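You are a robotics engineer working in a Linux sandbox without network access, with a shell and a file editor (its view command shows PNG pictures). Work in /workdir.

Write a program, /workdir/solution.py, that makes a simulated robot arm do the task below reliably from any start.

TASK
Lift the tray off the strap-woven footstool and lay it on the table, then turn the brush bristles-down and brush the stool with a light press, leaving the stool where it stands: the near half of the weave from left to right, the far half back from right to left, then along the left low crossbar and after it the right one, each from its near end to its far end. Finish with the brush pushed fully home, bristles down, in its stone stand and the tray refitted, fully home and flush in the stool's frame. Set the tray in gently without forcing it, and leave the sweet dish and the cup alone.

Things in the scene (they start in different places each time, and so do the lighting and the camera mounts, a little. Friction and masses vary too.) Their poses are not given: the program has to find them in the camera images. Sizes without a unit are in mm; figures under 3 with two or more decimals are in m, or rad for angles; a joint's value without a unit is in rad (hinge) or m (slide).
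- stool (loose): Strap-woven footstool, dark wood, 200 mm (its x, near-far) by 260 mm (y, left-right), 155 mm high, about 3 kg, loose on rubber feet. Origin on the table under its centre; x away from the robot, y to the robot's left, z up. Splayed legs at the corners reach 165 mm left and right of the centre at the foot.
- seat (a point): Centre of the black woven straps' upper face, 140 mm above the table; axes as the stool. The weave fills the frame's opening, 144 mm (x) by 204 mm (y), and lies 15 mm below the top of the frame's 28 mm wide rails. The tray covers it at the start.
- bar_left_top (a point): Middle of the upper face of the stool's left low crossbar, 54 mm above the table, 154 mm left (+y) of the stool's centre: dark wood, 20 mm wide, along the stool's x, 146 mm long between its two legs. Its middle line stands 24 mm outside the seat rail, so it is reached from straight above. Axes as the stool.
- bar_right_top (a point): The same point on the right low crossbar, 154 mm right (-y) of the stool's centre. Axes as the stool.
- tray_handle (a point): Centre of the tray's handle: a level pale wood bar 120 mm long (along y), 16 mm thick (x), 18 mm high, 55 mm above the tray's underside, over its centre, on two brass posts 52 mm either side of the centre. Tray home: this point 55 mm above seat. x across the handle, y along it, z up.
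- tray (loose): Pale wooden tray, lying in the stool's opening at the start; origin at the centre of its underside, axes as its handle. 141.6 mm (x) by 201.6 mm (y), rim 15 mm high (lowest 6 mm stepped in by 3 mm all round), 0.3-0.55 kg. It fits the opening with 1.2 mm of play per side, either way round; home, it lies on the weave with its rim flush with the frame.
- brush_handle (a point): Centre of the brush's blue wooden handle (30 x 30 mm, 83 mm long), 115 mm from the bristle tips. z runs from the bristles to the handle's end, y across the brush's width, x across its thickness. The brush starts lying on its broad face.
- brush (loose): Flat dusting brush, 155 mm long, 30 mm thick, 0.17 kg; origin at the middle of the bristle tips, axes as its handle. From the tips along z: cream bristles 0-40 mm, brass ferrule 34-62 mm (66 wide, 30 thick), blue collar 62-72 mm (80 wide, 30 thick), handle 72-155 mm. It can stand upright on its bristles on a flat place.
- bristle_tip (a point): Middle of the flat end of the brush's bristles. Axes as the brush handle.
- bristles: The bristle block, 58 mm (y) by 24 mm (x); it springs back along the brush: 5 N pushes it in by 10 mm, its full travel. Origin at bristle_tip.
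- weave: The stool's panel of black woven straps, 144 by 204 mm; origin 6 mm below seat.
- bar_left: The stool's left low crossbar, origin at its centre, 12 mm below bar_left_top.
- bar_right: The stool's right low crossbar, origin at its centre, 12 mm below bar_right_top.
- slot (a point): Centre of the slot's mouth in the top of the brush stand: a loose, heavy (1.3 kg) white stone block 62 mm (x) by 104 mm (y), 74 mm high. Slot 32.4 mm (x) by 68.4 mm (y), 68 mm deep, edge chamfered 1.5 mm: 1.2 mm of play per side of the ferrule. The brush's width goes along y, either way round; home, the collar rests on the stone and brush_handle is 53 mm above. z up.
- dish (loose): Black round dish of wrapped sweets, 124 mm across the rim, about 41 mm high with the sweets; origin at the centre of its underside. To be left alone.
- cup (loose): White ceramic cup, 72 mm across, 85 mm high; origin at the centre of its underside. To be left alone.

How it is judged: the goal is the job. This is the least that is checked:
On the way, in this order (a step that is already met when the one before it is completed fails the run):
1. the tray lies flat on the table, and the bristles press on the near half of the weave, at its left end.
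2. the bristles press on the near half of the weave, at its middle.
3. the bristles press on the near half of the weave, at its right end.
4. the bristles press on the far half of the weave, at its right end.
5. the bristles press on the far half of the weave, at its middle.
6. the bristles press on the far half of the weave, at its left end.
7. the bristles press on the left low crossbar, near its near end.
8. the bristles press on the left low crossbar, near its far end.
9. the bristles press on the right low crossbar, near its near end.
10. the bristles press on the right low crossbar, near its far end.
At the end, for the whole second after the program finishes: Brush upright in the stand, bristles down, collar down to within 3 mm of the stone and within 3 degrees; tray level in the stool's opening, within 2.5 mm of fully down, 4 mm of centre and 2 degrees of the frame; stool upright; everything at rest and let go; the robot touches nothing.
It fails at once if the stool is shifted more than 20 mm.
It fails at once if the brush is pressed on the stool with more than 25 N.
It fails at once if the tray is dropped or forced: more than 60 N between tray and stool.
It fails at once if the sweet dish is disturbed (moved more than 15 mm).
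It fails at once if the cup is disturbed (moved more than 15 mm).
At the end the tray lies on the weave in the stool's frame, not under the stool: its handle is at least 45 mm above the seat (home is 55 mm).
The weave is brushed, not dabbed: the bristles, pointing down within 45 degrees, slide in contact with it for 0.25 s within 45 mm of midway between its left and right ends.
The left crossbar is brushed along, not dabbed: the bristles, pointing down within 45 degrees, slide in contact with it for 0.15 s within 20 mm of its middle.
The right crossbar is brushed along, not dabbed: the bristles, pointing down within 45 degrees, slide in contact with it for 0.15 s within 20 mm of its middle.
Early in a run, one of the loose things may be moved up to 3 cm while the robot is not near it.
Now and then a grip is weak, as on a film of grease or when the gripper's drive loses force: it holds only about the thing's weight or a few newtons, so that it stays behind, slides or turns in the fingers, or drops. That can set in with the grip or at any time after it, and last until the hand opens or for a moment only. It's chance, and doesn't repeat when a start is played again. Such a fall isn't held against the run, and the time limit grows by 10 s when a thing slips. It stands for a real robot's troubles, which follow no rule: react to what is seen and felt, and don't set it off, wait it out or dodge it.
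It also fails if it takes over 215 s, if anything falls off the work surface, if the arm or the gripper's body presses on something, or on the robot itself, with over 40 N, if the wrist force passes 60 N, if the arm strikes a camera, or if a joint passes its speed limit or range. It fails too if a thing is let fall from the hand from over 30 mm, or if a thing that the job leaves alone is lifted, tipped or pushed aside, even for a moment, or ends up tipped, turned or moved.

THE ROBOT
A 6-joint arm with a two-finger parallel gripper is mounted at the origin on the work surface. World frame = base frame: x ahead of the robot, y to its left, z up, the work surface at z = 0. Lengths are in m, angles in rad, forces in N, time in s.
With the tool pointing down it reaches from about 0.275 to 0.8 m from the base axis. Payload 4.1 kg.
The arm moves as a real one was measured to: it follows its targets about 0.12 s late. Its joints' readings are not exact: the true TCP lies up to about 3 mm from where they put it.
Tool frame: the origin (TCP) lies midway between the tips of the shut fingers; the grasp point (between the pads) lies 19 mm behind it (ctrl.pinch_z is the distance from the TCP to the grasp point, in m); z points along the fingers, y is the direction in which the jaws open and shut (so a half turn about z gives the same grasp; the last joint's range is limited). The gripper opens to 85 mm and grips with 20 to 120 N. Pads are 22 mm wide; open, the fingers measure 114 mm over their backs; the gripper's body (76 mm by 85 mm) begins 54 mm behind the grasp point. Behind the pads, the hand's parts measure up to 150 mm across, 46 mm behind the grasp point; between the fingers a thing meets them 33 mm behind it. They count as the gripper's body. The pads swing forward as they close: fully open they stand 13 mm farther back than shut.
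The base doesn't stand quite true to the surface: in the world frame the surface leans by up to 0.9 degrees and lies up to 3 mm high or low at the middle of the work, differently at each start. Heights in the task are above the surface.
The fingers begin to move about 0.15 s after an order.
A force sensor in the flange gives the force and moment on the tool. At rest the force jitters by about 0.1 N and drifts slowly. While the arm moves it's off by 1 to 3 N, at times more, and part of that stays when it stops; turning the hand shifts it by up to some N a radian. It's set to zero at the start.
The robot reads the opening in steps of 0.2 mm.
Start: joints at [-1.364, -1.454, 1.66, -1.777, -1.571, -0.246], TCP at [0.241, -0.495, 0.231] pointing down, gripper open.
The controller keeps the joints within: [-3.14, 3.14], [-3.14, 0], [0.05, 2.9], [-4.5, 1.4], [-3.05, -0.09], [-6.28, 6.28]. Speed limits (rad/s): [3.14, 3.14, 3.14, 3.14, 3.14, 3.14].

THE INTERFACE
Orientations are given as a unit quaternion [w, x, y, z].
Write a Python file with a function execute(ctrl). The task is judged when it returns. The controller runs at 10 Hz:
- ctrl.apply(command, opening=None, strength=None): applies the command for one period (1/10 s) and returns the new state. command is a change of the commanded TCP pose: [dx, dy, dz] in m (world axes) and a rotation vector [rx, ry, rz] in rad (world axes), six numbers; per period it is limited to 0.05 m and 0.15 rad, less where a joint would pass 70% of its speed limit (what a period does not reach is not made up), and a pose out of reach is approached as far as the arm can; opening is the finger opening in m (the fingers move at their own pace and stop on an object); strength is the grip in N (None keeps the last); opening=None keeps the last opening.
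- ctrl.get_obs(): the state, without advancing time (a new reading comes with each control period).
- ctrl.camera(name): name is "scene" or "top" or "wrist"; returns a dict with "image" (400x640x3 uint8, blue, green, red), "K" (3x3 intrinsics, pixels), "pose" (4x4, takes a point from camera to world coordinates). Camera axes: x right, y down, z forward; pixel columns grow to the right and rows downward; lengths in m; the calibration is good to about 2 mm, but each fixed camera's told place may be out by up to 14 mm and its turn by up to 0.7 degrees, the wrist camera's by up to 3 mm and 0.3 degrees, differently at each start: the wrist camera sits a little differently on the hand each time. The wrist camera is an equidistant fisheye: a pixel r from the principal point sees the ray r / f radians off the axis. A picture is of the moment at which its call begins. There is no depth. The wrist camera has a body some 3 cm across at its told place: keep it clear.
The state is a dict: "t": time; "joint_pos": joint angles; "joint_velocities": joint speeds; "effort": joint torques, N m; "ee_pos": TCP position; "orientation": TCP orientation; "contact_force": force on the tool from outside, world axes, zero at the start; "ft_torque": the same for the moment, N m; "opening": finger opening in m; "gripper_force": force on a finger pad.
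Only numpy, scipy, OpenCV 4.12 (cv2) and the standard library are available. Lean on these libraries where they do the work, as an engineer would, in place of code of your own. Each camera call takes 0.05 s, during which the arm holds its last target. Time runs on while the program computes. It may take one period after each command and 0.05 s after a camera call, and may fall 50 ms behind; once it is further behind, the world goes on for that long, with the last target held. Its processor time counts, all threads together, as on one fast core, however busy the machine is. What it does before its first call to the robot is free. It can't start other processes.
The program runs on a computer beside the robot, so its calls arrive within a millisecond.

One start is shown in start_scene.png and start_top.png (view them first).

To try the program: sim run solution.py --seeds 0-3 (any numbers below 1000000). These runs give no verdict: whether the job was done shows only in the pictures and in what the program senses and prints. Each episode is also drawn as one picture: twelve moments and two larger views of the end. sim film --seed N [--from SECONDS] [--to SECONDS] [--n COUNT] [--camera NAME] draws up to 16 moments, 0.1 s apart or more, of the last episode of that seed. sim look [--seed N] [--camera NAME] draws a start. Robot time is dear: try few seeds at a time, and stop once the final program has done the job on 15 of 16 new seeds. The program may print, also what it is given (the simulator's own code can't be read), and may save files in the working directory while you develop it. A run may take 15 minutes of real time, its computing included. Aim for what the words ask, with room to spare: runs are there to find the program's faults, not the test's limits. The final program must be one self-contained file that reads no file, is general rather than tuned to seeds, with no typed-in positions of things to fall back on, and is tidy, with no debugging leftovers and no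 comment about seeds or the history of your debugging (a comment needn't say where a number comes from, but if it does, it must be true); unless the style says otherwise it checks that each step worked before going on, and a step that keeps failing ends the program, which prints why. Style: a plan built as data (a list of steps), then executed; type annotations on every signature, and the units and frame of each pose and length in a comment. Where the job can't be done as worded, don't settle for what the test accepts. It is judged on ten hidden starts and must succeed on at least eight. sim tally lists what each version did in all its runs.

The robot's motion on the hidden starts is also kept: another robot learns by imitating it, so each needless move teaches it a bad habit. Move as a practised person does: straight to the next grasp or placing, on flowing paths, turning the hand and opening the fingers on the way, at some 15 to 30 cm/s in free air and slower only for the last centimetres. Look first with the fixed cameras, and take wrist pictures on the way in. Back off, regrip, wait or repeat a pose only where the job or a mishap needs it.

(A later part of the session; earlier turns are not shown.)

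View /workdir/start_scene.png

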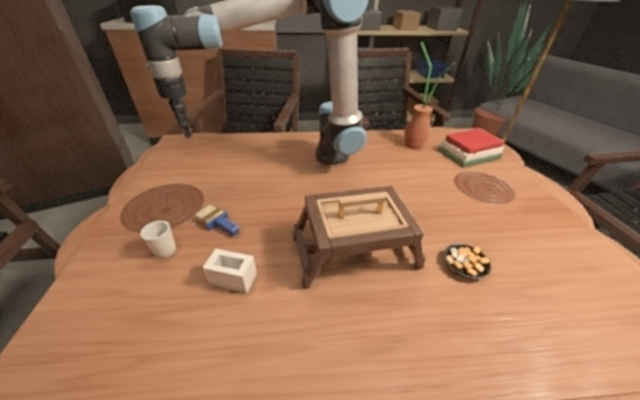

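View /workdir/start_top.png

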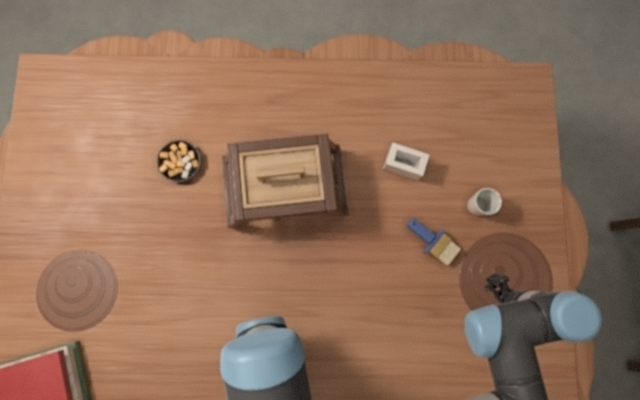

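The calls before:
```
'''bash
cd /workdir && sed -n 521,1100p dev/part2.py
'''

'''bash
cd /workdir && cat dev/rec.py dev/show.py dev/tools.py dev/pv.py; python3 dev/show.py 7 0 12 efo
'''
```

```text
            return
        first_and_slight = not self.shifted and misfit(thing.shape, grip, self.first_grip) < 3 * SLIP
        scene.grip, self.first_grip, self.shifted = grip, grip, True
        if thing is scene.brush and first_and_slight and not self.pressing:
            return
        self.slipping = True
        tray_under_way = thing is scene.tray and norm((thing.pose - self.taken_from)[:2, 3]) > 0.02
        if not (self.committed or tray_under_way):
            self.arm.halt(self.arm.commanded)
            raise Trouble(f"the {thing.name} slips in the fingers")

    def await_sighting(self, thing: Thing) -> bool:
        """Whether the watched thing has just been sighted, or is within the next two pictures."""
        for _ in range(9):
            if self.arm.time - thing.sighted < 1.5:
                return True
            self.arm.tick()
        return False

    # ---- moving

    def holding_at(self, pose: Target) -> Target:
        """The TCP target that brings the held thing to a world pose."""
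        return lambda: pose() @ inv(self.scene.grip)

    def travel(self, target: Target) -> None:
        """Flow to a TCP target through free air."""
        goal = target()
        route = plan_route(self.scene, goal)
        for index, pose in enumerate(route, 1):
            self.arm.lead = displaced(pose, *(index / len(route) * part for part in gap(goal, target())))
            self.arm.tick()
            self.arm.bumped()

    def approach(self, thing: Thing, target: Target) -> None:
        """Travel to a TCP target at a thing, sighting it on the way or else from farther back."""
        self.watched = thing
        self.travel(target)
        if self.await_sighting(thing):
            return
        middle = carry(thing.pose, thing.shape.bounds.mean(1))[0]
        in_view = (target() @ self.scene.mount @ shift(0.08, -0.06, 0.38))[:3, 3]
        vantage = shift(*middle - in_view) @ target()
        self.travel(lambda: vantage)
        if not self.await_sighting(thing):
            thing.lost = thing.shape in (TRAY, BRUSH)
            raise Trouble(f"the wrist camera does not find the {thing.name}")
        self.travel(target)

    def rise(self, height: float) -> None:
        goal = shift(z=height) @ self.arm.lead
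        self.arm.glide(lambda: goal, BRISK)

    # ---- taking and letting go

    def hold(self, thing: Thing) -> None:
        """Make sure that the thing is in the hand, in a sound grip."""
        scene = self.scene
        if scene.held is thing and self.slipping:
            self.put_back(thing)
        if scene.held is not thing:
            self.take_tray() if thing is scene.tray else self.take_brush()

    def close_on(self, thing: Thing, tcp: Target, width: float, strength: float) -> None:
        """Shut the fingers, as the hand arrives, on a thing that is width (m) across."""
        arm, scene = self.arm, self.scene
        self.watched = None
        arm.arrive(tcp, 0.004)
        arm.opening, arm.strength = 0.0, strength
        openings = deque([np.inf] * 2, 2)
        for _ in range(12):
            arm.tick()
            now = arm.state['opening']
            if now < width + 0.003 and (arm.state['gripper_force'] > strength / 2 or openings[0] - now < 0.001):
                break
            openings.append(now)
        if abs(arm.state['opening'] - width) > 0.004:
            arm.opening, thing.lost = width + 0.035, thing.shape is not SEATED_TRAY
            raise Trouble(f"the fingers missed the {thing.name}")
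        scene.held, scene.grip, self.width = thing, inv(arm.tcp) @ thing.steady_pose, width
        self.shifted = self.slipping = self.committed = self.pressing = False
        self.misses = 0
        fit, self.picture_time = scene.measure_grip(scene.view('wrist'), thing.shape), arm.time
        self.first_grip = scene.grip = fit.pose if fit.good else scene.grip
        self.taken_from = arm.tcp @ scene.grip

    def take(self, thing: Thing, grasp: Pose, width: float, strength: float) -> None:
        """Go to a thing and grip it, with the TCP at grasp in the thing's frame."""
        arm = self.arm

        def short_by(distance: float) -> Target:
            return lambda: thing.steady_pose @ grasp @ shift(z=-distance)

        arm.opening = width + 0.03
        self.approach(thing, short_by(0.075))
        arm.glide(short_by(0.02), BRISK)
        arm.opening = width + 0.016
        arm.glide(short_by(0), SLOW)
        self.close_on(thing, short_by(0), width, strength)

    def open_fingers(self) -> Thing:
        """Release the held thing where it rests."""
        arm, scene = self.arm, self.scene
        thing, scene.held = scene.held, None
        thing.pose, thing.askew = arm.tcp @ scene.grip, True
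        arm.opening, self.watched = self.width + 0.03, None
        for _ in range(10):
            arm.tick()
            if arm.state['opening'] > self.width + 0.006:
                return thing
        raise Trouble("the fingers do not open")

    def let_go(self) -> None:
        """Release the held thing, draw the fingers back, and see how it has come to rest."""
        arm = self.arm
        thing = self.open_fingers()
        away = arm.lead @ shift(z=-0.055)
        arm.glide(lambda: away, BRISK)
        if not self.scene.sight(thing, self.scene.view('wrist')):
            arm.wait(4)
            thing.lost = not self.scene.sight(thing, self.scene.view('wrist'))

    def take_tray(self) -> None:
        scene, tray = self.scene, self.scene.tray
        if tilt(tray.pose) > 1.1:
            raise Trouble("the tray has overturned")
        tray.pose = nearest_way_round(tray.pose, scene.stool.pose)
        self.take(tray, TRAY_GRASP, 0.016, TRAY_GRIP)
        if tray.shape is SEATED_TRAY:
            tray.shape, self.tray_home = TRAY, self.taken_from
        self.rise(0.035)

    def choose_brush_grasp(self) -> tuple[Pose, float]:
        """The roomiest grasp (TCP in the brush's frame) and its lean, favouring those good for brushing."""
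        scene, brush = self.scene, self.scene.brush
        options = []
        for way, lean in itertools.product((0, np.pi), [*LEANS, *np.radians([35, 65, 20, 75, 0])]):
            pose = brush.steady_pose @ turn(z=way)
            grasp = brush_grasp(lean, 0.008 * max(pose[2, 0], 0))
            tcps = np.array([pose @ grasp @ shift(z=-back) for back in (0.02, 0.045, 0.075)])
            if comfortable(tcps[0]):
                in_stand = self.brush_home() @ grasp
                room = [scene.clearance(tcps, 0.05, None, brush).min(),
                        scene.clearance(in_stand[None], 0.03, None, brush)[0]]
                cost = 300 * np.maximum(0.012 - np.array(room), 0) @ [1, 0.3]
                cost += abs(lean - LEANS[0]) + (lean not in LEANS) + 0.2 * norm(gap(self.arm.lead, tcps[0])[1])
                options.append((cost, room[0], turn(z=way) @ grasp, lean))
        _, room, grasp, lean = min(options, key=lambda option: option[0], default=(0, -1, None, 0))
        if room < -0.004:
            raise Trouble("the brush lies where the hand cannot get at it")
        brush.pose = brush.pose @ turn(z=np.pi * (grasp[1, 1] > 0))
        return turn(z=np.pi * (grasp[1, 1] > 0)) @ grasp, lean

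    def take_brush(self) -> None:
        grasp, lean = self.choose_brush_grasp()
        self.take(self.scene.brush, grasp, 0.03, BRUSH_GRIP)
        self.rise(0.04)
        if lean not in LEANS:
            self.regrip_brush()

    # ---- mishaps

    def put_back(self, thing: Thing) -> None:
        """Get rid of a grip that has slipped."""
        scene, arm = self.scene, self.arm
        self.committed, self.watched = True, None
        pose = arm.tcp @ scene.grip
        if thing is scene.tray:
            if norm((pose - self.taken_from)[:2, 3]) < 0.03:
                place = self.taken_from
                self.insert(lambda: place, STOOL_SOCKET)
                self.let_go()
        elif self.misses >= 2:
            self.lay_brush_blind()
        elif tilt(pose) > 0.9 and carry(pose, BRUSH.skin)[:, 2].min() < self.taken_from[2, 3]:
            pads = (arm.tcp @ shift(z=-PINCH))[:3, 3]
            drop = max(pads[2] - (self.taken_from @ shift(z=GRIP_HEIGHT))[2, 3] - 0.016, 0)
            arm.lower([(shift(z=-drop) @ arm.lead, 0.04)], 6)
            self.open_fingers()
            thing.pose, thing.askew = shift(*(thing.pose - self.taken_from)[:2, 3]) @ self.taken_from, False
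            away = arm.lead @ shift(z=-0.055)
            arm.glide(lambda: away, BRISK)
        else:
            self.regrip_brush()

    def lay_brush_blind(self) -> None:
        """Lower a brush whose pose in the hand is unknown until it touches, and leave it there."""
        arm, scene = self.arm, self.scene
        self.rise(max(RAIL + BRUSH_LENGTH - arm.lead[2, 3], 0.01) if arm.lead[2, 3] > 0.15 else 0.01)
        place = self.standing_place()[:3, 3]
        above = displaced(arm.lead, place + min(arm.lead[2, 3] - place[2], BRUSH_LENGTH) * UP - arm.lead[:3, 3])
        self.travel(lambda: above)
        arm.lower([(displaced(above, (place[2] + 0.03 - above[2, 3]) * UP), 0.03)], 3)
        self.let_go()
        scene.brush.lost = True

    def standing_place(self) -> Pose:
        """The nearest pose in which the held brush can stand on its bristles, on the weave or the table."""
        scene = self.scene
        now, stool = self.arm.tcp @ scene.grip, scene.stool.steady_pose
        facing = turn(z=np.arctan2(-now[0, 1], now[1, 1]))
        spots = [(stool @ shift(x, y, SEAT))[:3, 3] for x in (-0.02, 0.02) for y in (-0.05, 0, 0.05)]
        spots += [np.append(place, scene.table_height(place))
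                  for place in now[:2, 3] + np.array(list(itertools.product(np.linspace(-0.12, 0.12, 7), repeat=2)))]
        poses = np.array([shift(*spot) @ facing for spot in spots])
        cost = norm(poses[:, :3, 3] - now[:3, 3])
        for grip in (scene.grip, inv(brush_grasp(LEANS[0], 0))):
            tcps = shift(z=ROOM) @ poses @ inv(grip)
            cost += 20 * (ROOM - scene.clearance(tcps, 0.06, grip, scene.brush))
            cost += [not comfortable(tcp) for tcp in tcps]
        return poses[np.argmin(cost)]

    def regrip_brush(self) -> None:
        """Stand the brush on its bristles, open the fingers, and grip it afresh."""
        arm, scene, brush = self.arm, self.scene, self.scene.brush
        self.committed, self.pressing = True, False
        tips = (arm.tcp @ scene.grip)[:3, 3]
        if scene.room_round(tips[None], brush) < 0.015:
            self.rise(max(RAIL + 0.025 - tips[2], 0.01))
        place = self.standing_place()
        self.travel(self.holding_at(lambda: shift(z=0.03) @ place))
        self.touch_down(lambda: place, 1.5)
        arm.wait(SMOOTHING)
        self.open_fingers()
        grasp = brush_grasp(LEANS[0], 0)
        self.watched = brush
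        arm.glide(lambda: brush.pose @ grasp, SLOW)
        arm.wait(SMOOTHING)
        self.close_on(brush, lambda: brush.pose @ grasp, 0.03, BRUSH_GRIP)
        self.rise(0.04)

    def find_again(self, thing: Thing) -> None:
        """Look for a thing that has left the hand: below where it did, then where the top camera has it."""
        arm, scene = self.arm, self.scene
        self.watched = None
        where = thing.pose[:3, 3]
        self.rise(0.05)
        if thing.sighted > -np.inf and norm((thing.pose - self.taken_from)[:2, 3]) < 0.03:
            thing.pose, thing.askew = self.taken_from, True
            arm.wait(SMOOTHING)
            if scene.sight(thing, scene.view('wrist')):
                thing.lost = False
                return
        for _ in range(2):
            above = np.append(unit(where[:2]) * np.clip(norm(where[:2]), 0.36, 0.66), 0.37)
            lookout = shift(*above) @ turn(z=np.arctan2(-arm.lead[0, 1], arm.lead[1, 1]) + np.pi) @ turn(x=np.pi)
            views = []
            for side in (0.06, -0.06):
                self.travel(lambda: lookout @ shift(x=-0.05, y=side))
                arm.wait(2)
                views.append(scene.view('wrist'))
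            if scene.locate(thing, views, where * [1, 1, 0.5]):
                return
            where = scene.search_everywhere(thing.shape, scene.view('top'))[:3, 3]
        raise Trouble(f"the {thing.name} is nowhere to be seen")

    # ---- the tray on the table

    def free_spot(self) -> Pose:
        """A tray pose on the table, clear of the other things, near the stool and the brush."""
        scene = self.scene
        spots = np.array([(x, y, 0) for x in np.arange(0.2, 0.7, 0.01) for y in np.arange(-0.4, 0.4, 0.025)
                          if 0.315 < np.hypot(x, y) < 0.7])
        facing = shift(*-self.tray_home[:3, 3]) @ nearest_way_round(self.tray_home, scene.tray.pose)
        rim = carry(facing, np.vstack([corners(TRAY_RIM)[::2], edges(TRAY_RIM, 70, 0, TOP, False).points]))
        room = scene.room_round(spots[:, None] + rim, scene.tray)
        way = 3 * norm(spots - self.tray_home[:3, 3]) + norm(spots - scene.brush.pose[:3, 3])
        spot = spots[np.argmin(way + 30 * np.maximum(0.06 - room, 0))]
        return shift(*spot[:2], scene.table_height(spot[:2])) @ facing

    def lay_tray(self) -> None:
        arm, scene = self.arm, self.scene
        spot = self.free_spot()
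        self.travel(self.holding_at(lambda: shift(z=0.04) @ spot))
        arm.glide(self.holding_at(lambda: shift(z=0.007) @ spot), 0.1)
        arm.lower([(shift(z=-0.01) @ spot @ inv(scene.grip), CREEP)], 3.5)
        self.let_go()
        top = scene.view('top')
        for thing in (scene.brush, scene.stand, scene.dish, scene.cup):
            scene.follow_from_top(thing, top)
            arm.tick() if thing is scene.stand else None

    def tray_on_table(self) -> bool:
        scene, tray = self.scene, self.scene.tray
        return bool(tilt(tray.pose) < 0.06 and abs(tray.pose[2, 3]) < 0.015
                    and scene.room_round(carry(tray.pose, TRAY.skin), tray) > 0.02)

    # ---- brushing

    def flange_to_tips(self) -> Array:
        """World vector (m) from the force sensor to the bristle tips."""
        return self.arm.tcp[:3, :3] @ (self.scene.grip[:3, 3] + FLANGE * UP)

    def touch_down(self, face: Target, press: float) -> tuple[float, Array]:
        """Lower the tips on to a face until they press (N).

        Returns how much higher (m) than face it felt, and the wrench as it read in the air.
        """
        arm = self.arm
        begin = len(arm.past)
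        arm.glide(self.holding_at(lambda: shift(z=0.018) @ face()), 0.2)
        arm.glide(self.holding_at(lambda: shift(z=0.006) @ face()), SLOW)
        self.pressing = True
        touching, depth = self.holding_at(face)(), 0.004
        for _ in range(4):
            arm.glide(lambda: shift(z=-depth) @ touching, SLOW)
            arm.arrive(lambda: shift(z=-depth) @ touching, 0.001)
            in_air = [wrench for tcp, wrench in arm.past[begin:] if (tcp - touching)[2, 3] > 0.005]
            free = np.median(in_air[-3:], axis=0) if in_air else arm.past[begin - 1][1]
            felt = upward_force(arm.wrench - free, self.flange_to_tips())
            if 0.6 < felt < 5:
                higher = (arm.tcp - touching)[2, 3] + felt / BRISTLE_STIFFNESS
                arm.lead = shift(z=higher - press / BRISTLE_STIFFNESS) @ touching
                return higher, free
            depth += 0.0035 if felt < 1 else -0.004
        raise Trouble("the bristles do not meet the face they should")

    def brush_along(self, stroke: Stroke) -> None:
        arm, scene = self.arm, self.scene

        def tips_at(place: tuple[float, float], height: float) -> Target:
            higher = plane_height(self.touches, np.array(place), 0.15)
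            return lambda: scene.stool.steady_pose @ shift(*place, height + higher) @ turn(z=-np.pi / 2)

        above = self.holding_at(tips_at(stroke.start, stroke.height + 0.018))
        move, spin = gap(arm.lead, above())
        if not (stroke.height == SEAT and norm(move) < 0.09 and norm(spin) < 0.05):
            clear = self.holding_at(tips_at(stroke.start, RAIL + ROOM))
            if len(self.touches):
                self.travel(clear)
            else:
                self.approach(scene.stool, clear)
        self.watched = None
        higher, free = self.touch_down(tips_at(stroke.start, stroke.height), PRESS)
        higher += plane_height(self.touches, np.array(stroke.start), 0.15)
        self.touches = np.vstack([self.touches, (*stroke.start, higher)])

        begin = len(arm.past)
        start, end = (tips_at(place, stroke.height)()[:3, 3] for place in (stroke.start, stroke.end))
        finish = shift(*end - start) @ arm.lead
        arm.glide(lambda: finish, stroke.speed)
        arm.wait(2)
        change = np.mean([wrench for _, wrench in arm.past[begin:]], axis=0) - free
        arm.glide(lambda: shift(z=stroke.lift - stroke.height) @ finish, 0.2)
        self.pressing = False
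        if norm(contact_force(change, self.flange_to_tips())) < 0.8:
            raise Trouble("the bristles lost touch on the way")

    # ---- putting things home

    def insert(self, home: Target, socket: Socket) -> None:
        """Lower the held thing straight to its home pose, feeling for the middle if it catches."""
        arm, scene = self.arm, self.scene
        correction = np.eye(4)
        for _ in range(3):
            seated = correction @ self.holding_at(home)()
            above = max((arm.lead - seated)[2, 3], 0.001)
            self.committed = True
            arm.lower([(shift(z=height) @ seated, speed) for height, speed in socket.legs if height < above], 6)
            short = (arm.tcp @ scene.grip - home())[2, 3]
            if short < 0.0045:
                return
            if short > socket.mouth - 0.003:
                break
            caught = arm.lead = shift(z=0.002) @ arm.lead
            for axis, play in zip(home()[:3, :2].T, socket.play):
                arm.centre_by_wall(axis, play)
            correction = shift(*(arm.lead - caught)[:3, 3]) @ correction
        self.rise(socket.mouth + 0.02 - short)
        raise Trouble(f"the {scene.held.name} catches on the way in")

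    def brush_home(self) -> Pose:
        """The brush's pose in the stand, the way round that has the hand leaning towards the robot."""
        stand = nearest_way_round(self.scene.stand.steady_pose, turn(z=np.pi))
        return stand @ shift(z=STAND.height - STAND_SOCKET.mouth)

    def stand_brush(self) -> None:
        arm, stand = self.arm, self.scene.stand
        self.approach(stand, self.holding_at(lambda: shift(z=STAND_SOCKET.mouth + 0.05) @ self.brush_home()))
        arm.glide(self.holding_at(lambda: shift(z=STAND_SOCKET.mouth + 0.012) @ self.brush_home()), 0.1)
        self.watched, self.pressing = None, True
        self.insert(self.brush_home, STAND_SOCKET)
        self.let_go()

    def brush_in_stand(self) -> bool:
        pose, home = self.scene.brush.pose, self.brush_home()
        return bool(norm((pose @ shift(z=0.067) - home @ shift(z=0.067))[:3, 3]) < 0.009 and tilt(pose) < 0.15)

    def refit_tray(self) -> None:
        scene = self.scene

        def as_seen() -> Pose:
            seat = scene.stool.steady_pose
            return displaced(seat, (self.tray_home - seat)[2, 3] * UP)

        def home() -> Pose:
            """Where the tray came from, unless the stool is seen to have moved since."""
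            moved = norm((as_seen() - self.tray_home)[:3, 3]) > 0.007
            return nearest_way_round(as_seen() if moved else self.tray_home, scene.tray.pose)

        self.watched = scene.stool
        self.travel(self.holding_at(lambda: shift(z=STOOL_SOCKET.mouth + ROOM) @ home()))
        self.watched = None
        try:
            self.insert(home, STOOL_SOCKET)
        except Trouble:
            self.tray_home = as_seen()
            raise
        self.let_go()

    def tray_in_stool(self) -> bool:
        relative = inv(self.scene.stool.steady_pose @ shift(z=SEAT)) @ self.scene.tray.pose
        return bool(norm(relative[:2, 3]) < 0.008 and abs(relative[0, 1]) < 0.04 and tilt(relative) < 0.035
                    and self.scene.tray.pose[2, 3] - self.tray_home[2, 3] < 0.003)


# ---------------------------------------------------------------- the plan

ATTEMPTS = 5


@dataclass(frozen=True)
class Step:
    name: str
    thing: str                                   # what it needs in the hand
    act: Callable[[Robot], None]
    done: Callable[[Robot], bool] | None = None  # for a step that leaves the thing somewhere


def brushing(name: str, stroke: Stroke) -> Step:
    return Step(f"brush {name}", 'brush', lambda robot: robot.brush_along(stroke))


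# The strokes stop 6 mm or more short of the rails and legs; on the crossbars they run 2 mm outside
# the middle line, for room beside the seat rail.
PLAN = [
    Step("lay the tray on the table", 'tray', Robot.lay_tray, Robot.tray_on_table),
    brushing("the near half of the weave", Stroke((-0.035, 0.082), (-0.035, -0.082), SEAT, SEAT + 0.022, 0.13)),
    brushing("the far half of the weave", Stroke((0.035, -0.082), (0.035, 0.082), SEAT, RAIL + ROOM, 0.13)),
    brushing("the left crossbar", Stroke((-0.038, 0.156), (0.038, 0.156), BAR, RAIL + ROOM, 0.09)),
    brushing("the right crossbar", Stroke((-0.038, -0.156), (0.038, -0.156), BAR, RAIL + ROOM, 0.09)),
    Step("put the brush in its stand", 'brush', Robot.stand_brush, Robot.brush_in_stand),
    Step("refit the tray", 'tray', Robot.refit_tray, Robot.tray_in_stool),
]


def perform(robot: Robot, step: Step) -> None:
    """Carry out one step, recovering from mishaps; raises Trouble if it keeps failing."""
    scene = robot.scene
    thing = getattr(scene, step.thing)

    def finished() -> bool:
        if thing.lost:
            robot.find_again(thing)
        return step.done is not None and scene.held is not thing and step.done(robot)

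    for _ in range(ATTEMPTS):
        try:
            if finished():
                return
            robot.hold(thing)
            step.act(robot)
            if step.done is None or finished():
                return
            raise Trouble(f"the {thing.name} is not where it should be")
        except Trouble as trouble:
            print(f"{robot.arm.time:.1f} s, {step.name}: {trouble}")
    raise Trouble(f"could not {step.name} in {ATTEMPTS} attempts")


def execute(ctrl: Any) -> None:
    try:
        robot = Robot(ctrl)
        for step in PLAN:
            perform(robot, step)
        robot.arm.wait(SMOOTHING)
        print(f"Done in {robot.arm.time:.1f} s.")
    except Trouble as trouble:
        print(f"Stopped: {trouble}.")
```

```text


# ======== development recorder
import pickle as _pk, os as _os, time as _tm, traceback as _tb
_REC=dict(obs=[],pics=[],ev=[])
class _Ctrl:
    def __init__(s,c): s.c=c; s.pinch_z=c.pinch_z; s.MotionError=c.MotionError
    def get_obs(s): return s.c.get_obs()
    def apply(s,cmd,opening=None,strength=None):
        o=s.c.apply(cmd,opening=opening,strength=strength); _REC['obs'].append(dict(o,cmd=np.array(cmd),op=opening)); _REC['t']=o['t']; return o
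    def camera(s,n):
        o=s.c.get_obs(); c=s.c.camera(n); sc=_REC.get('scene')
        _REC['pics'].append(dict(c,name=n,obs=o,poses={t.name:t.pose for t in sc.things} if sc else {},held=sc.held.name if sc and sc.held else None,grip=sc.grip if sc else None)); return c
def _ev(*a): _REC['ev'].append((_REC.get('t',0),len(_REC['pics'])-1)+a)
def _wrap(cls,name):
    f=getattr(cls,name)
    def g(self,*a,**k):
        _ev('>',name,*[x.name if hasattr(x,'name') else x for x in a if isinstance(x,(float,str)) or hasattr(x,'name')])
        try: r=f(self,*a,**k)
        except Exception as e: _ev('!',name,repr(e)); raise
        if r is not None and not isinstance(r,np.ndarray): _ev('<',name,getattr(r,'name',None) or str(r)[:70].replace(chr(10),''))
        return r
    setattr(cls,name,g)
for _n,_f in list(vars(Robot).items()):
    if callable(_f) and not isinstance(_f,staticmethod) and not _n.startswith('_') and _n not in('watch','check_grip','holding_at','rise','brush_home','flange_to_tips'): _wrap(Robot,_n)
_wrap(Arm,'lower');_wrap(Scene,'locate')
_fe=fit_edges
def fit_edges(shape,*a,**k):
    f=_fe(shape,*a,**k); _ev('fit',[n for n,v in globals().items() if v is shape][0],f.pose,f.seen,f.agreed); return f
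_si=Scene.__init__
def _init(s,*a): _si(s,*a); _REC['scene']=s; _REC['mount']=s.mount_error
Scene.__init__=_init
_ex=execute
def execute(ctrl):
    try: _ex(_Ctrl(ctrl))
    except Exception: print(_tb.format_exc()[-900:])
    finally:
        _REC.pop('scene',None); _os.makedirs('/workdir/runs',exist_ok=True)
        p='/workdir/runs/r%03d.pkl'%len(_os.listdir('/workdir/runs')); open(p,'wb').close()
        print(p,'end t=%.1f'%_REC.get('t',0))
        ims=[c.pop('image') for c in _REC['pics']]
        for i in range(0,len(ims),60): np.save('/workdir/imgs/%s_%d.npy'%(p[-8:-4],i//60),np.array(ims[i:i+60]))
        _pk.dump(_REC,open(p,'wb'))
from tools import *
import sys
r=load(sys.argv[1]);a,b=map(float,sys.argv[2:4]) if len(sys.argv)>3 else (0,999);mode=sys.argv[4] if len(sys.argv)>4 else 'ef'
L=[]
for e in r['ev']:
    if e[2]=='fit':
        if 'f' in mode:
            p=r['pics'][e[1]];T=e[4];held=p['held'] and p['held'].upper() in e[3]
            if held:T=np.linalg.inv(T)@tcp(p['obs']);s='%s %s'%(T[:3,3]*1e3,np.degrees((R.from_matrix(T[:3,:3])*R.from_euler('x',np.pi).inv()).as_euler('ZYX')))
            else:s=fmt(T if 'BRUSH' not in e[3] else T@np.array([[0,0,1,0],[0,1,0,0],[-1,0,0,.08],[0,0,0,1]]))
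            L.append((e[0],'      p%d %s%s %s %d %.2f'%(e[1],'held ' if held else '',e[3],s,e[5],e[6])))
    elif 'e' in mode:L.append((e[0],' '.join(map(str,e[2:]))))
if 'o' in mode:
    for o in r['obs']:L.append((o['t']-1e-6,'   %s F%s M%s op%.1f g%.0f'%(o['ee_pos']*1e3,o['contact_force'],np.array2string(o['ft_torque'],precision=2),o['opening']*1e3,o['gripper_force'])))
for t,s in sorted(L,key=lambda x:x[0]):
    if a<=t<=b:print('%.2f'%t,s)
import pickle,cv2,numpy as np,glob,time
from scipy.spatial.transform import Rotation as R
np.set_printoptions(precision=1,suppress=True,linewidth=200)
def tcp(o):
    T=np.eye(4);T[:3,:3]=R.from_quat(o['orientation'],scalar_first=True).as_matrix();T[:3,3]=o['ee_pos'];return T
def fmt(T): return '%s %s'%(T[:3,3]*1e3,np.array2string(R.from_matrix(T[:3,:3]).as_euler('ZYX',degrees=True),precision=2))
def draw(S,view,items,f=3,crop=None):
    im=cv2.resize((255*(view.image/255.)**.7).astype(np.uint8),None,fx=f,fy=f,interpolation=cv2.INTER_CUBIC)
    for sh,T in items:
        if sh.edges is None: P=S.carry(T,sh.paint[0][0])
        else: P=S.carry(T,S.visible_edges(sh,T,view)[0])
        for p in view.project(P): cv2.circle(im,tuple(np.round(((p+.5)*f-.5)*8).astype(int)),8,(0,255,0),-1,cv2.LINE_AA,3)
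    return im if crop is None else im[crop[1]*f:crop[3]*f,crop[0]*f:crop[2]*f]
def grid(ims,n):
    ims=list(ims)+[np.zeros_like(ims[0])]*(-len(ims)%n)
    return np.vstack([np.hstack(ims[i:i+n]) for i in range(0,len(ims),n)])

def load(n):
    r=pickle.load(open('runs/r%03d.pkl'%int(n),'rb'))
    for i,c in enumerate(r['pics']):
        if 'image' not in c:
            if i%60==0:a=np.load('imgs/r%03d_%d.npy'%(int(n),i//60),mmap_mode='r')
            c['image']=a[i%60]
    return r
from tools import *
import sys;sys.path.insert(0,'.');import solution as S
r=load(sys.argv[1]);ims=[]
for k in map(int,sys.argv[2:]):
    c=r['pics'][k];T=tcp(c['obs']);w=c['name']=='wrist'
    v=S.View(c['image'],c['K'],T@S.inv(r['mount'])@S.inv(T)@c['pose'] if w else c['pose'],w,[(S.hand_boxes(c['obs']['opening']),T)] if w else [])
    im=draw(S,v,[(getattr(S,e[3]),e[4]) for e in r['ev'] if e[2]=='fit' and e[1]==k and hasattr(S,e[3])],2)
    im=cv2.resize(im,(640,400),interpolation=cv2.INTER_AREA) if len(sys.argv)>8 else im[:,160:1120]
    cv2.putText(im,'%d t=%.1f'%(k,c['obs']['t']),(5,20),0,.6,(255,255,255),2);ims.append(im)
cv2.imwrite('pics/z.png',grid(ims,3 if len(sys.argv)>8 else 2))
0.00       p1 PADS [ 241.  -497.9  230.2] [ -64.06   -0.   -180.  ] 156 0.58
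0.00       p1 BRUSH [ 389.8 -373.6   13.5] [-148.33   -0.03    0.01] 218 0.31
0.00       p1 BRUSH [ 394.6 -379.    12. ] [-145.61   -0.07   -0.01] 223 0.93
0.00 > hold tray
0.00 > take_tray
0.00 > take tray 0.016 50.0
0.00 > approach tray
0.00 > travel
0.35    [ 241.2 -493.6  231.3] F[-0.2 -0.3  0.1] M[-0.08  0.02 -0.02] op85.3 g0
0.50    [ 245.  -487.6  231.5] F[-0.5 -0.5 -0.9] M[-0.14  0.04 -0.02] op73.3 g0
0.50       p2 SEATED_TRAY [555.5  24.  138.7] [-7.19  0.02 -0.01] 53 0.95
0.50       p2 SEATED_TRAY [582.5  17.3 140.8] [-12.19  -0.    -0.  ] 36 0.95
0.60    [ 251.3 -477.6  231.8] F[-0.5 -0.9 -0.4] M[-0.13  0.04 -0.02] op59.0 g0
0.70    [ 261.3 -461.5  232.3] F[ 0.4 -1.6  0.4] M[-0.1   0.02 -0.02] op46.3 g0
0.80    [ 274.2 -440.6  233. ] F[ 0.6  1.1 -0.9] M[-0.04 -0.   -0.02] op46.0 g0
0.95    [ 289.8 -414.5  233.8] F[-0.2 -0.6  0.9] M[-0.15  0.04 -0.03] op46.0 g0
0.95       p3 SEATED_TRAY [555.3  24.6 138.8] [-7.14 -0.   -0.  ] 40 0.00
1.05    [ 301.5 -395.1  234.3] F[-2.1 -0.7  0.4] M[-0.1   0.03 -0.03] op46.0 g0
1.15    [ 314.9 -373.1  235. ] F[ 0.1 -0.6  2.6] M[-0.05 -0.05 -0.04] op46.0 g0
1.25    [ 328.5 -350.7  235.6] F[-0.8 -0.   0.8] M[-0.01 -0.04 -0.02] op46.0 g0
1.40    [ 344.3 -324.3  236.4] F[ 0.6 -2.6 -0.3] M[-0.17  0.06 -0.05] op46.0 g0
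1.40       p4 SEATED_TRAY [555.5  24.  138.7] [-7.19  0.    0.  ] 0 0.00
1.50    [ 356.2 -304.9  236.9] F[-0.6 -1.2 -0. ] M[-0.04  0.   -0.01] op46.0 g0
1.60    [ 369.6 -283.   237.6] F[ 1.5  0.8 -1.4] M[-0.04 -0.06 -0.06] op46.0 g0
1.70    [ 383.3 -260.6  238.3] F[-0.4  0.3 -0.3] M[-0.01  0.01 -0.  ] op46.0 g0
1.85    [ 399.1 -234.2  239.1] F[ 1.3 -1.6 -0.9] M[-0.13  0.01 -0.04] op46.0 g0
1.85       p5 SEATED_TRAY [555.5  24.  138.7] [-7.19  0.    0.  ] 0 0.00
1.95    [ 411.  -214.8  239.6] F[ 0.1 -1.   0.7] M[-0.06 -0.01 -0.03] op46.0 g0
2.05    [ 424.3 -192.9  240.2] F[ 2.9 -0.7  1. ] M[-0.03 -0.09 -0.06] op46.0 g0
2.15    [ 438.  -170.5  240.9] F[0.7 0.2 1.5] M[-0.06 -0.06 -0.06] op46.0 g0
2.30    [ 453.8 -144.   241.7] F[ 0.3 -2.1  0.4] M[-0.14  0.   -0.03] op46.0 g0
2.30       p6 SEATED_TRAY [555.5  24.  138.7] [-7.19  0.    0.  ] 0 0.00
2.40    [ 465.7 -124.7  242.3] F[-0.1 -2.4  0.4] M[-0.06 -0.06 -0.04] op46.0 g0
2.50    [ 479.  -102.8  243. ] F[ 0.9 -0.5  1.2] M[ 0.01 -0.11 -0.04] op46.0 g0
2.60    [492.7 -80.3 243.7] F[ 2.3 -0.4  1. ] M[-0.04 -0.09 -0.05] op46.0 g0
2.75    [508.5 -53.9 244.4] F[ 0.5 -1.2 -0.4] M[-0.15  0.01 -0.03] op46.0 g0
2.75       p7 SEATED_TRAY [554.   28.5 138.2] [-6.54  0.    0.  ] 38 0.80
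2.85    [520.4 -34.6 245. ] F[ 1.2 -0.5 -0.5] M[-0.07 -0.06 -0.04] op46.0 g0
2.85 > await_sighting tray
2.95    [533.2 -13.6 245.7] F[2.5 0.  0.7] M[ 0.07 -0.11 -0.01] op46.0 g0
3.05    [543.5   3.7 246.1] F[ 2.  -0.3 -1.4] M[ 0.04 -0.12 -0.06] op46.0 g0
3.20    [551.8  17.8 246.4] F[ 2.2 -0.9  0.8] M[-0.01 -0.08 -0.04] op46.0 g0
3.20       p8 SEATED_TRAY [553.1  29.6 140. ] [-6.63  0.   -0.  ] 71 0.93
3.20       p8 SEATED_TRAY [561.6  28.6 138.5] [-6.54 -0.    0.02] 67 1.00
3.20 < await_sighting True
3.30    [554.6  22.5 246. ] F[ 1.6 -0.   1.9] M[ 0.06 -0.15 -0.04] op46.0 g0
3.40    [555.2  24.2 242.5] F[ 1.5 -0.7  0.1] M[-0.04 -0.1  -0.05] op46.0 g0
3.50    [555.1  25.1 235.5] F[ 1.2 -0.7 -0.2] M[-0.02 -0.07 -0.03] op46.0 g0
3.65    [554.6  26.4 223.3] F[ 1.5  0.7 -0. ] M[-0.01 -0.1  -0.05] op46.0 g0
3.65       p9 SEATED_TRAY [552.9  30.2 140.2] [-6.56  0.01  0.01] 78 0.94
3.75    [554.1  27.6 212.4] F[ 1.4 -1.2  0.1] M[-0.03 -0.07 -0.04] op46.0 g0
3.85    [553.6  28.6 201.3] F[ 1.2 -1.2 -0.7] M[-0.01 -0.09 -0.03] op40.0 g0
3.95    [553.2  29.4 192.2] F[ 1.4 -0.2  1. ] M[-0.04 -0.3  -0.01] op32.1 g0
4.10    [553.2  29.8 184.2] F[ 2.3 -0.3  1.7] M[-0.03 -0.38 -0.03] op32.1 g0
4.10       p10 SEATED_TRAY [552.7  30.2 139.8] [-6.45  0.01  0.02] 72 0.86
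4.10 > close_on tray 0.016 50.0
4.20    [553.2  29.9 180. ] F[ 2.6 -0.7  1.6] M[-0.08 -0.46 -0.04] op32.1 g1
4.30    [553.1  30.  176.5] F[ 2.2 -0.6  1.9] M[-0.06 -0.48 -0.02] op32.1 g1
4.40    [553.   30.1 174.2] F[ 3.7 -0.6  2.2] M[-0.05 -0.55 -0.05] op32.1 g1
4.50    [553.9  30.  173.9] F[24.4 -1.2  9.1] M[-0.32 -5.63  0.  ] op26.3 g10
4.60    [555.6  29.8 175.7] F[27.6 -1.2 16.3] M[-0.15 -7.02 -0.03] op15.2 g50
4.60       p11 held SEATED_TRAY [ 3.   0.2 36. ] [-90.   -0.2   0.6] 68 0.23
4.60       p11 held SEATED_TRAY [ 3.  -3.8 65.4] [-90.   -0.7   0.6] 72 0.64
4.75    [555.4  29.8 176. ] F[22.7 -0.8  9.2] M[-0.27 -5.94 -0.03] op15.2 g49
4.85    [554.5  29.9 176.5] F[19.5 -1.3  0.4] M[-0.36 -5.37  0.  ] op15.2 g49
4.95    [555.   29.8 176.2] F[21.8 -0.6  7. ] M[-0.24 -5.87  0.03] op15.2 g49
5.05    [555.2  29.8 176.1] F[21.9 -0.6  8.2] M[-0.22 -5.84  0.04] op15.2 g49
5.05       p12 held TRAY [ 3.  -3.8 65.4] [-90.   -0.7   0.6] 0 0.00
5.05 ! take_tray Trouble('the hand bumped into something')
5.05 ! hold Trouble('the hand bumped into something')
5.05 > hold tray
5.05 > free_spot
5.05 > travel
5.20    [554.7  29.8 176.7] F[17.4 -0.9 -5.1] M[-0.3  -4.88  0.04] op15.2 g49
5.30    [553.9  29.9 181.7] F[ 17.1  -2.4 -11. ] M[-0.52 -4.77  0.02] op15.2 g49
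5.40    [554.8  29.8 188.3] F[24.8 -2.1  2.8] M[-0.63 -6.93  0.  ] op15.2 g53
5.50    [556.9  29.5 181.9] F[20.2 -0.5 26.4] M[ 0.06 -3.6  -0.01] op15.2 g62
5.50       p13 held TRAY [ 3.  -3.8 65.4] [-90.   -0.7   0.6] 0 0.00
5.65    [557.6  29.4 179.6] F[21.  -0.8 28.7] M[ 0.07 -3.81 -0.02] op15.2 g74
5.65 ! travel Trouble('the hand bumped into something')
5.65 > hold tray
5.65 > free_spot
5.65 > travel
5.75    [557.5  29.5 180.4] F[19.4 -0.2 22.6] M[ 0.02 -3.5  -0.01] op15.2 g69
5.85    [556.9  29.5 184.3] F[16.1 -1.7  3.9] M[-0.28 -3.91  0.  ] op15.2 g51
5.95    [555.8  29.6 187.1] F[14.2 -1.4 -7.3] M[-0.42 -4.18 -0.02] op15.2 g50
5.95       p14 held TRAY [ 3.  -3.8 65.4] [-90.   -0.7   0.6] 0 0.00
6.10    [555.8  29.6 188.3] F[15.  -1.2 -8. ] M[-0.44 -4.34 -0.  ] op15.2 g50
6.10 ! travel Trouble('the hand bumped into something')
6.10 > hold tray
6.10 > free_spot
6.10 > travel
6.25    [555.7  29.6 189.5] F[15.6 -1.5 -9.7] M[-0.47 -4.51  0.01] op15.2 g50
6.35    [554.5  29.8 195.3] F[ 0.6 -0.5 -7.4] M[ 0.09  0.3  -0.06] op15.2 g50
6.35       p15 held TRAY [ 3.  -3.7 65.1] [-90.   -0.8   0.6] 50 0.68
6.50    [554.5  29.8 210.4] F[ 2.8 -0.6 -7.9] M[ 0.03 -0.06 -0.04] op15.2 g50
6.60    [554.6  29.8 228.6] F[ 1.8  0.9 -7.6] M[ 0.01 -0.06 -0.04] op15.2 g50
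6.70    [554.2  29.7 253.4] F[ 2.   0.9 -2.8] M[-0.   -0.22 -0.05] op15.2 g50
6.80    [549.6  29.5 276.1] F[ 2.1 -1.1 -4.3] M[-0.01 -0.28 -0.06] op15.2 g50
6.80       p16 held TRAY [ 3.1 -4.6 63.2] [-90.   -0.3   0.6] 72 0.68
6.95    [536.8  29.  295.8] F[ 4.1  0.9 -6.6] M[ 0.06 -0.42 -0.03] op15.2 g50
7.05    [520.4  28.2 303.4] F[ 3.4  0.2 -3.9] M[ 0.03 -0.33 -0.03] op15.2 g50
7.15    [496.8  27.1 307. ] F[ 0.3 -0.1 -4.2] M[-0.03 -0.15 -0.03] op15.2 g50
7.25    [470.   26.  307.9] F[ 2.1 -1.3 -3.6] M[-0.02 -0.09 -0.05] op15.2 g50
7.25       p17 held TRAY [ 3.1 -4.6 63.1] [-90.   -0.3   0.6] 72 0.68
7.40    [438.8  24.7 307.1] F[ 3.3 -2.3 -3.7] M[ 0.01 -0.29 -0.05] op15.2 g50
7.50    [418.5  23.8 301.9] F[ 3.4 -0.4 -3.7] M[ 0.02 -0.06 -0.04] op15.2 g50
7.60    [399.4  23.  290.7] F[ 0.9 -0.3 -4.2] M[ 0.01  0.04 -0.02] op15.2 g50
7.70    [384.6  22.3 273.1] F[ 1.3 -1.1 -4.2] M[ 0.    0.05 -0.03] op15.2 g50
7.70       p18 held TRAY [ 3.1 -4.5 62.8] [-90.   -0.4   0.6] 72 0.68
7.85    [371.6  21.8 245.8] F[ 2.1 -1.8 -3.5] M[-0.04 -0.19 -0.07] op15.2 g50
7.95    [363.8  21.4 223.2] F[ 2.2  0.4 -5. ] M[ 0.05 -0.09 -0.01] op15.2 g50
8.05    [355.   21.  197.4] F[ 3.7  0.4 -5. ] M[-0.02 -0.09 -0.05] op15.2 g50
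8.15    [346.1  20.6 171.2] F[ 2.1 -1.3 -4.8] M[ 0.03 -0.12 -0.03] op15.2 g50
8.15       p19 held TRAY [ 3.  -4.4 62.7] [-90.   -0.4   0.6] 72 0.68
8.30    [335.8  20.2 141.2] F[ 2.5  0.6 -2.7] M[-0.01 -0.18 -0.03] op15.2 g50
8.40    [330.2  19.9 122.3] F[ 1.4  0.4 -6.4] M[ 0.05 -0.03 -0.01] op15.2 g50
8.50    [325.6  19.8 104.4] F[ 0.9 -0.1 -5. ] M[-0.   -0.03 -0.04] op15.2 g50
8.60    [322.9  19.7  90.3] F[ 1.1  0.9 -4.6] M[ 0.   -0.   -0.04] op15.2 g50
8.60       p20 held TRAY [ 3.  -4.4 62.7] [-90.   -0.4   0.6] 72 0.64
8.60 > lower 3.5
8.75    [322.2  19.7  79.3] F[ 2.  -0.3 -4.5] M[ 0.01 -0.02 -0.03] op15.2 g50
8.85    [322.1  19.7  74.3] F[ 1.5 -0.6 -4.8] M[-0.01 -0.06 -0.04] op15.2 g50
8.95    [322.1  19.7  70.6] F[ 1.3  0.2 -5. ] M[-0.01 -0.05 -0.04] op15.2 g50
9.05    [322.1  19.7  68.8] F[ 1.3  0.1 -4.7] M[ 0.02 -0.08 -0.03] op15.2 g50
9.05       p21 held TRAY [ 3.1 -3.2 62.8] [-90.   -0.4   0.6] 72 0.70
9.20    [322.1  19.7  67.8] F[ 2.1  0.1 -4.4] M[ 0.03 -0.11 -0.04] op15.2 g50
9.30    [322.1  19.7  67.3] F[ 1.7 -0.  -4. ] M[ 0.02 -0.11 -0.03] op15.2 g50
9.40    [322.1  19.7  66.7] F[ 1.8 -0.1 -4.5] M[ 0.02 -0.11 -0.07] op15.2 g50
9.50    [322.1  19.7  66.1] F[ 1.5 -0.7 -4.6] M[ 0.   -0.09 -0.04] op15.2 g50
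9.50       p22 held TRAY [ 3.1 -3.2 62.7] [-90.   -0.4   0.6] 72 0.75
9.65    [322.1  19.7  65.4] F[ 1.9 -0.3 -4.1] M[ 0.04 -0.11 -0.04] op15.2 g50
9.75    [322.1  19.7  64.9] F[ 1.7 -0.3 -4.6] M[ 0.01 -0.08 -0.03] op15.2 g50
9.85    [322.2  19.7  64.3] F[ 1.6 -0.  -4.3] M[ 0.04 -0.09 -0.03] op15.2 g50
9.95    [322.1  19.7  63.7] F[ 1.7 -0.2 -4.9] M[-0.   -0.08 -0.04] op15.2 g50
9.95       p23 held TRAY [ 3.  -3.2 62.6] [-90.   -0.4   0.6] 72 0.73
10.10    [322.1  19.7  63. ] F[ 1.8 -0.1 -4.9] M[-0.   -0.08 -0.04] op15.2 g50
10.20    [322.1  19.7  62.5] F[ 1.9 -0.1 -5.1] M[-0.   -0.09 -0.05] op15.2 g50
10.30    [322.1  19.7  61.9] F[ 1.9 -0.4 -5.4] M[-0.04 -0.09 -0.06] op15.2 g50
10.40    [322.1  19.7  61.3] F[ 1.7 -0.3 -4.9] M[-0.01 -0.09 -0.06] op15.2 g50
10.40       p24 held TRAY [ 3.1 -3.  62.8] [-90.   -0.5   0.6] 72 0.75
10.55    [322.1  19.7  60.6] F[ 1.6  0.3 -5. ] M[ 0.02 -0.07 -0.04] op15.2 g50
10.65    [322.1  19.7  60.1] F[ 1.4  0.2 -5.1] M[ 0.01 -0.07 -0.03] op15.2 g50
10.75    [322.1  19.7  59.5] F[ 1.7 -0.2 -4.6] M[-0.02 -0.07 -0.05] op15.2 g50
10.85    [322.1  19.7  58.9] F[ 1.5  0.1 -4.1] M[ 0.02 -0.08 -0.03] op15.2 g50
10.85       p25 held TRAY [ 3.  -3.1 62.6] [-90.   -0.5   0.6] 72 0.75
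11.00    [322.1  19.7  58.2] F[ 1.5 -0.1 -4.6] M[ 0.   -0.07 -0.03] op15.2 g50
11.10    [322.1  19.7  57.7] F[ 1.8  0.  -4.8] M[-0.   -0.08 -0.04] op15.2 g50
11.20    [322.1  19.7  57.1] F[ 1.9 -0.2 -4.9] M[-0.   -0.08 -0.04] op15.2 g50
11.30    [322.1  19.7  56.5] F[ 1.7  0.2 -4.9] M[ 0.02 -0.09 -0.04] op15.2 g50
11.30       p26 held TRAY [ 3.  -3.  62.5] [-90.   -0.5   0.6] 72 0.79
11.45    [322.1  19.7  55.8] F[ 1.6  0.1 -4.9] M[-0.   -0.08 -0.04] op15.2 g50
11.55    [322.1  19.7  55.3] F[ 1.8 -0.1 -4.9] M[ 0.03 -0.07 -0.04] op15.2 g50
11.65    [322.1  19.7  54.7] F[ 1.9  0.2 -4.5] M[ 0.02 -0.06 -0.03] op15.2 g50
11.75    [322.1  19.7  54.1] F[ 0.7 -0.4 -5. ] M[ 0.02 -0.07 -0.03] op15.2 g50
11.75       p27 held TRAY [ 3.1 -3.  62.6] [-90.   -0.5   0.6] 72 0.77
11.90    [322.1  19.7  53.4] F[ 1.  -0.4 -4.9] M[ 0.   -0.03 -0.02] op15.2 g50
12.00    [322.1  19.7  52.9] F[ 1.4 -0.1 -4.7] M[ 0.02 -0.05 -0.02] op15.2 g50
```

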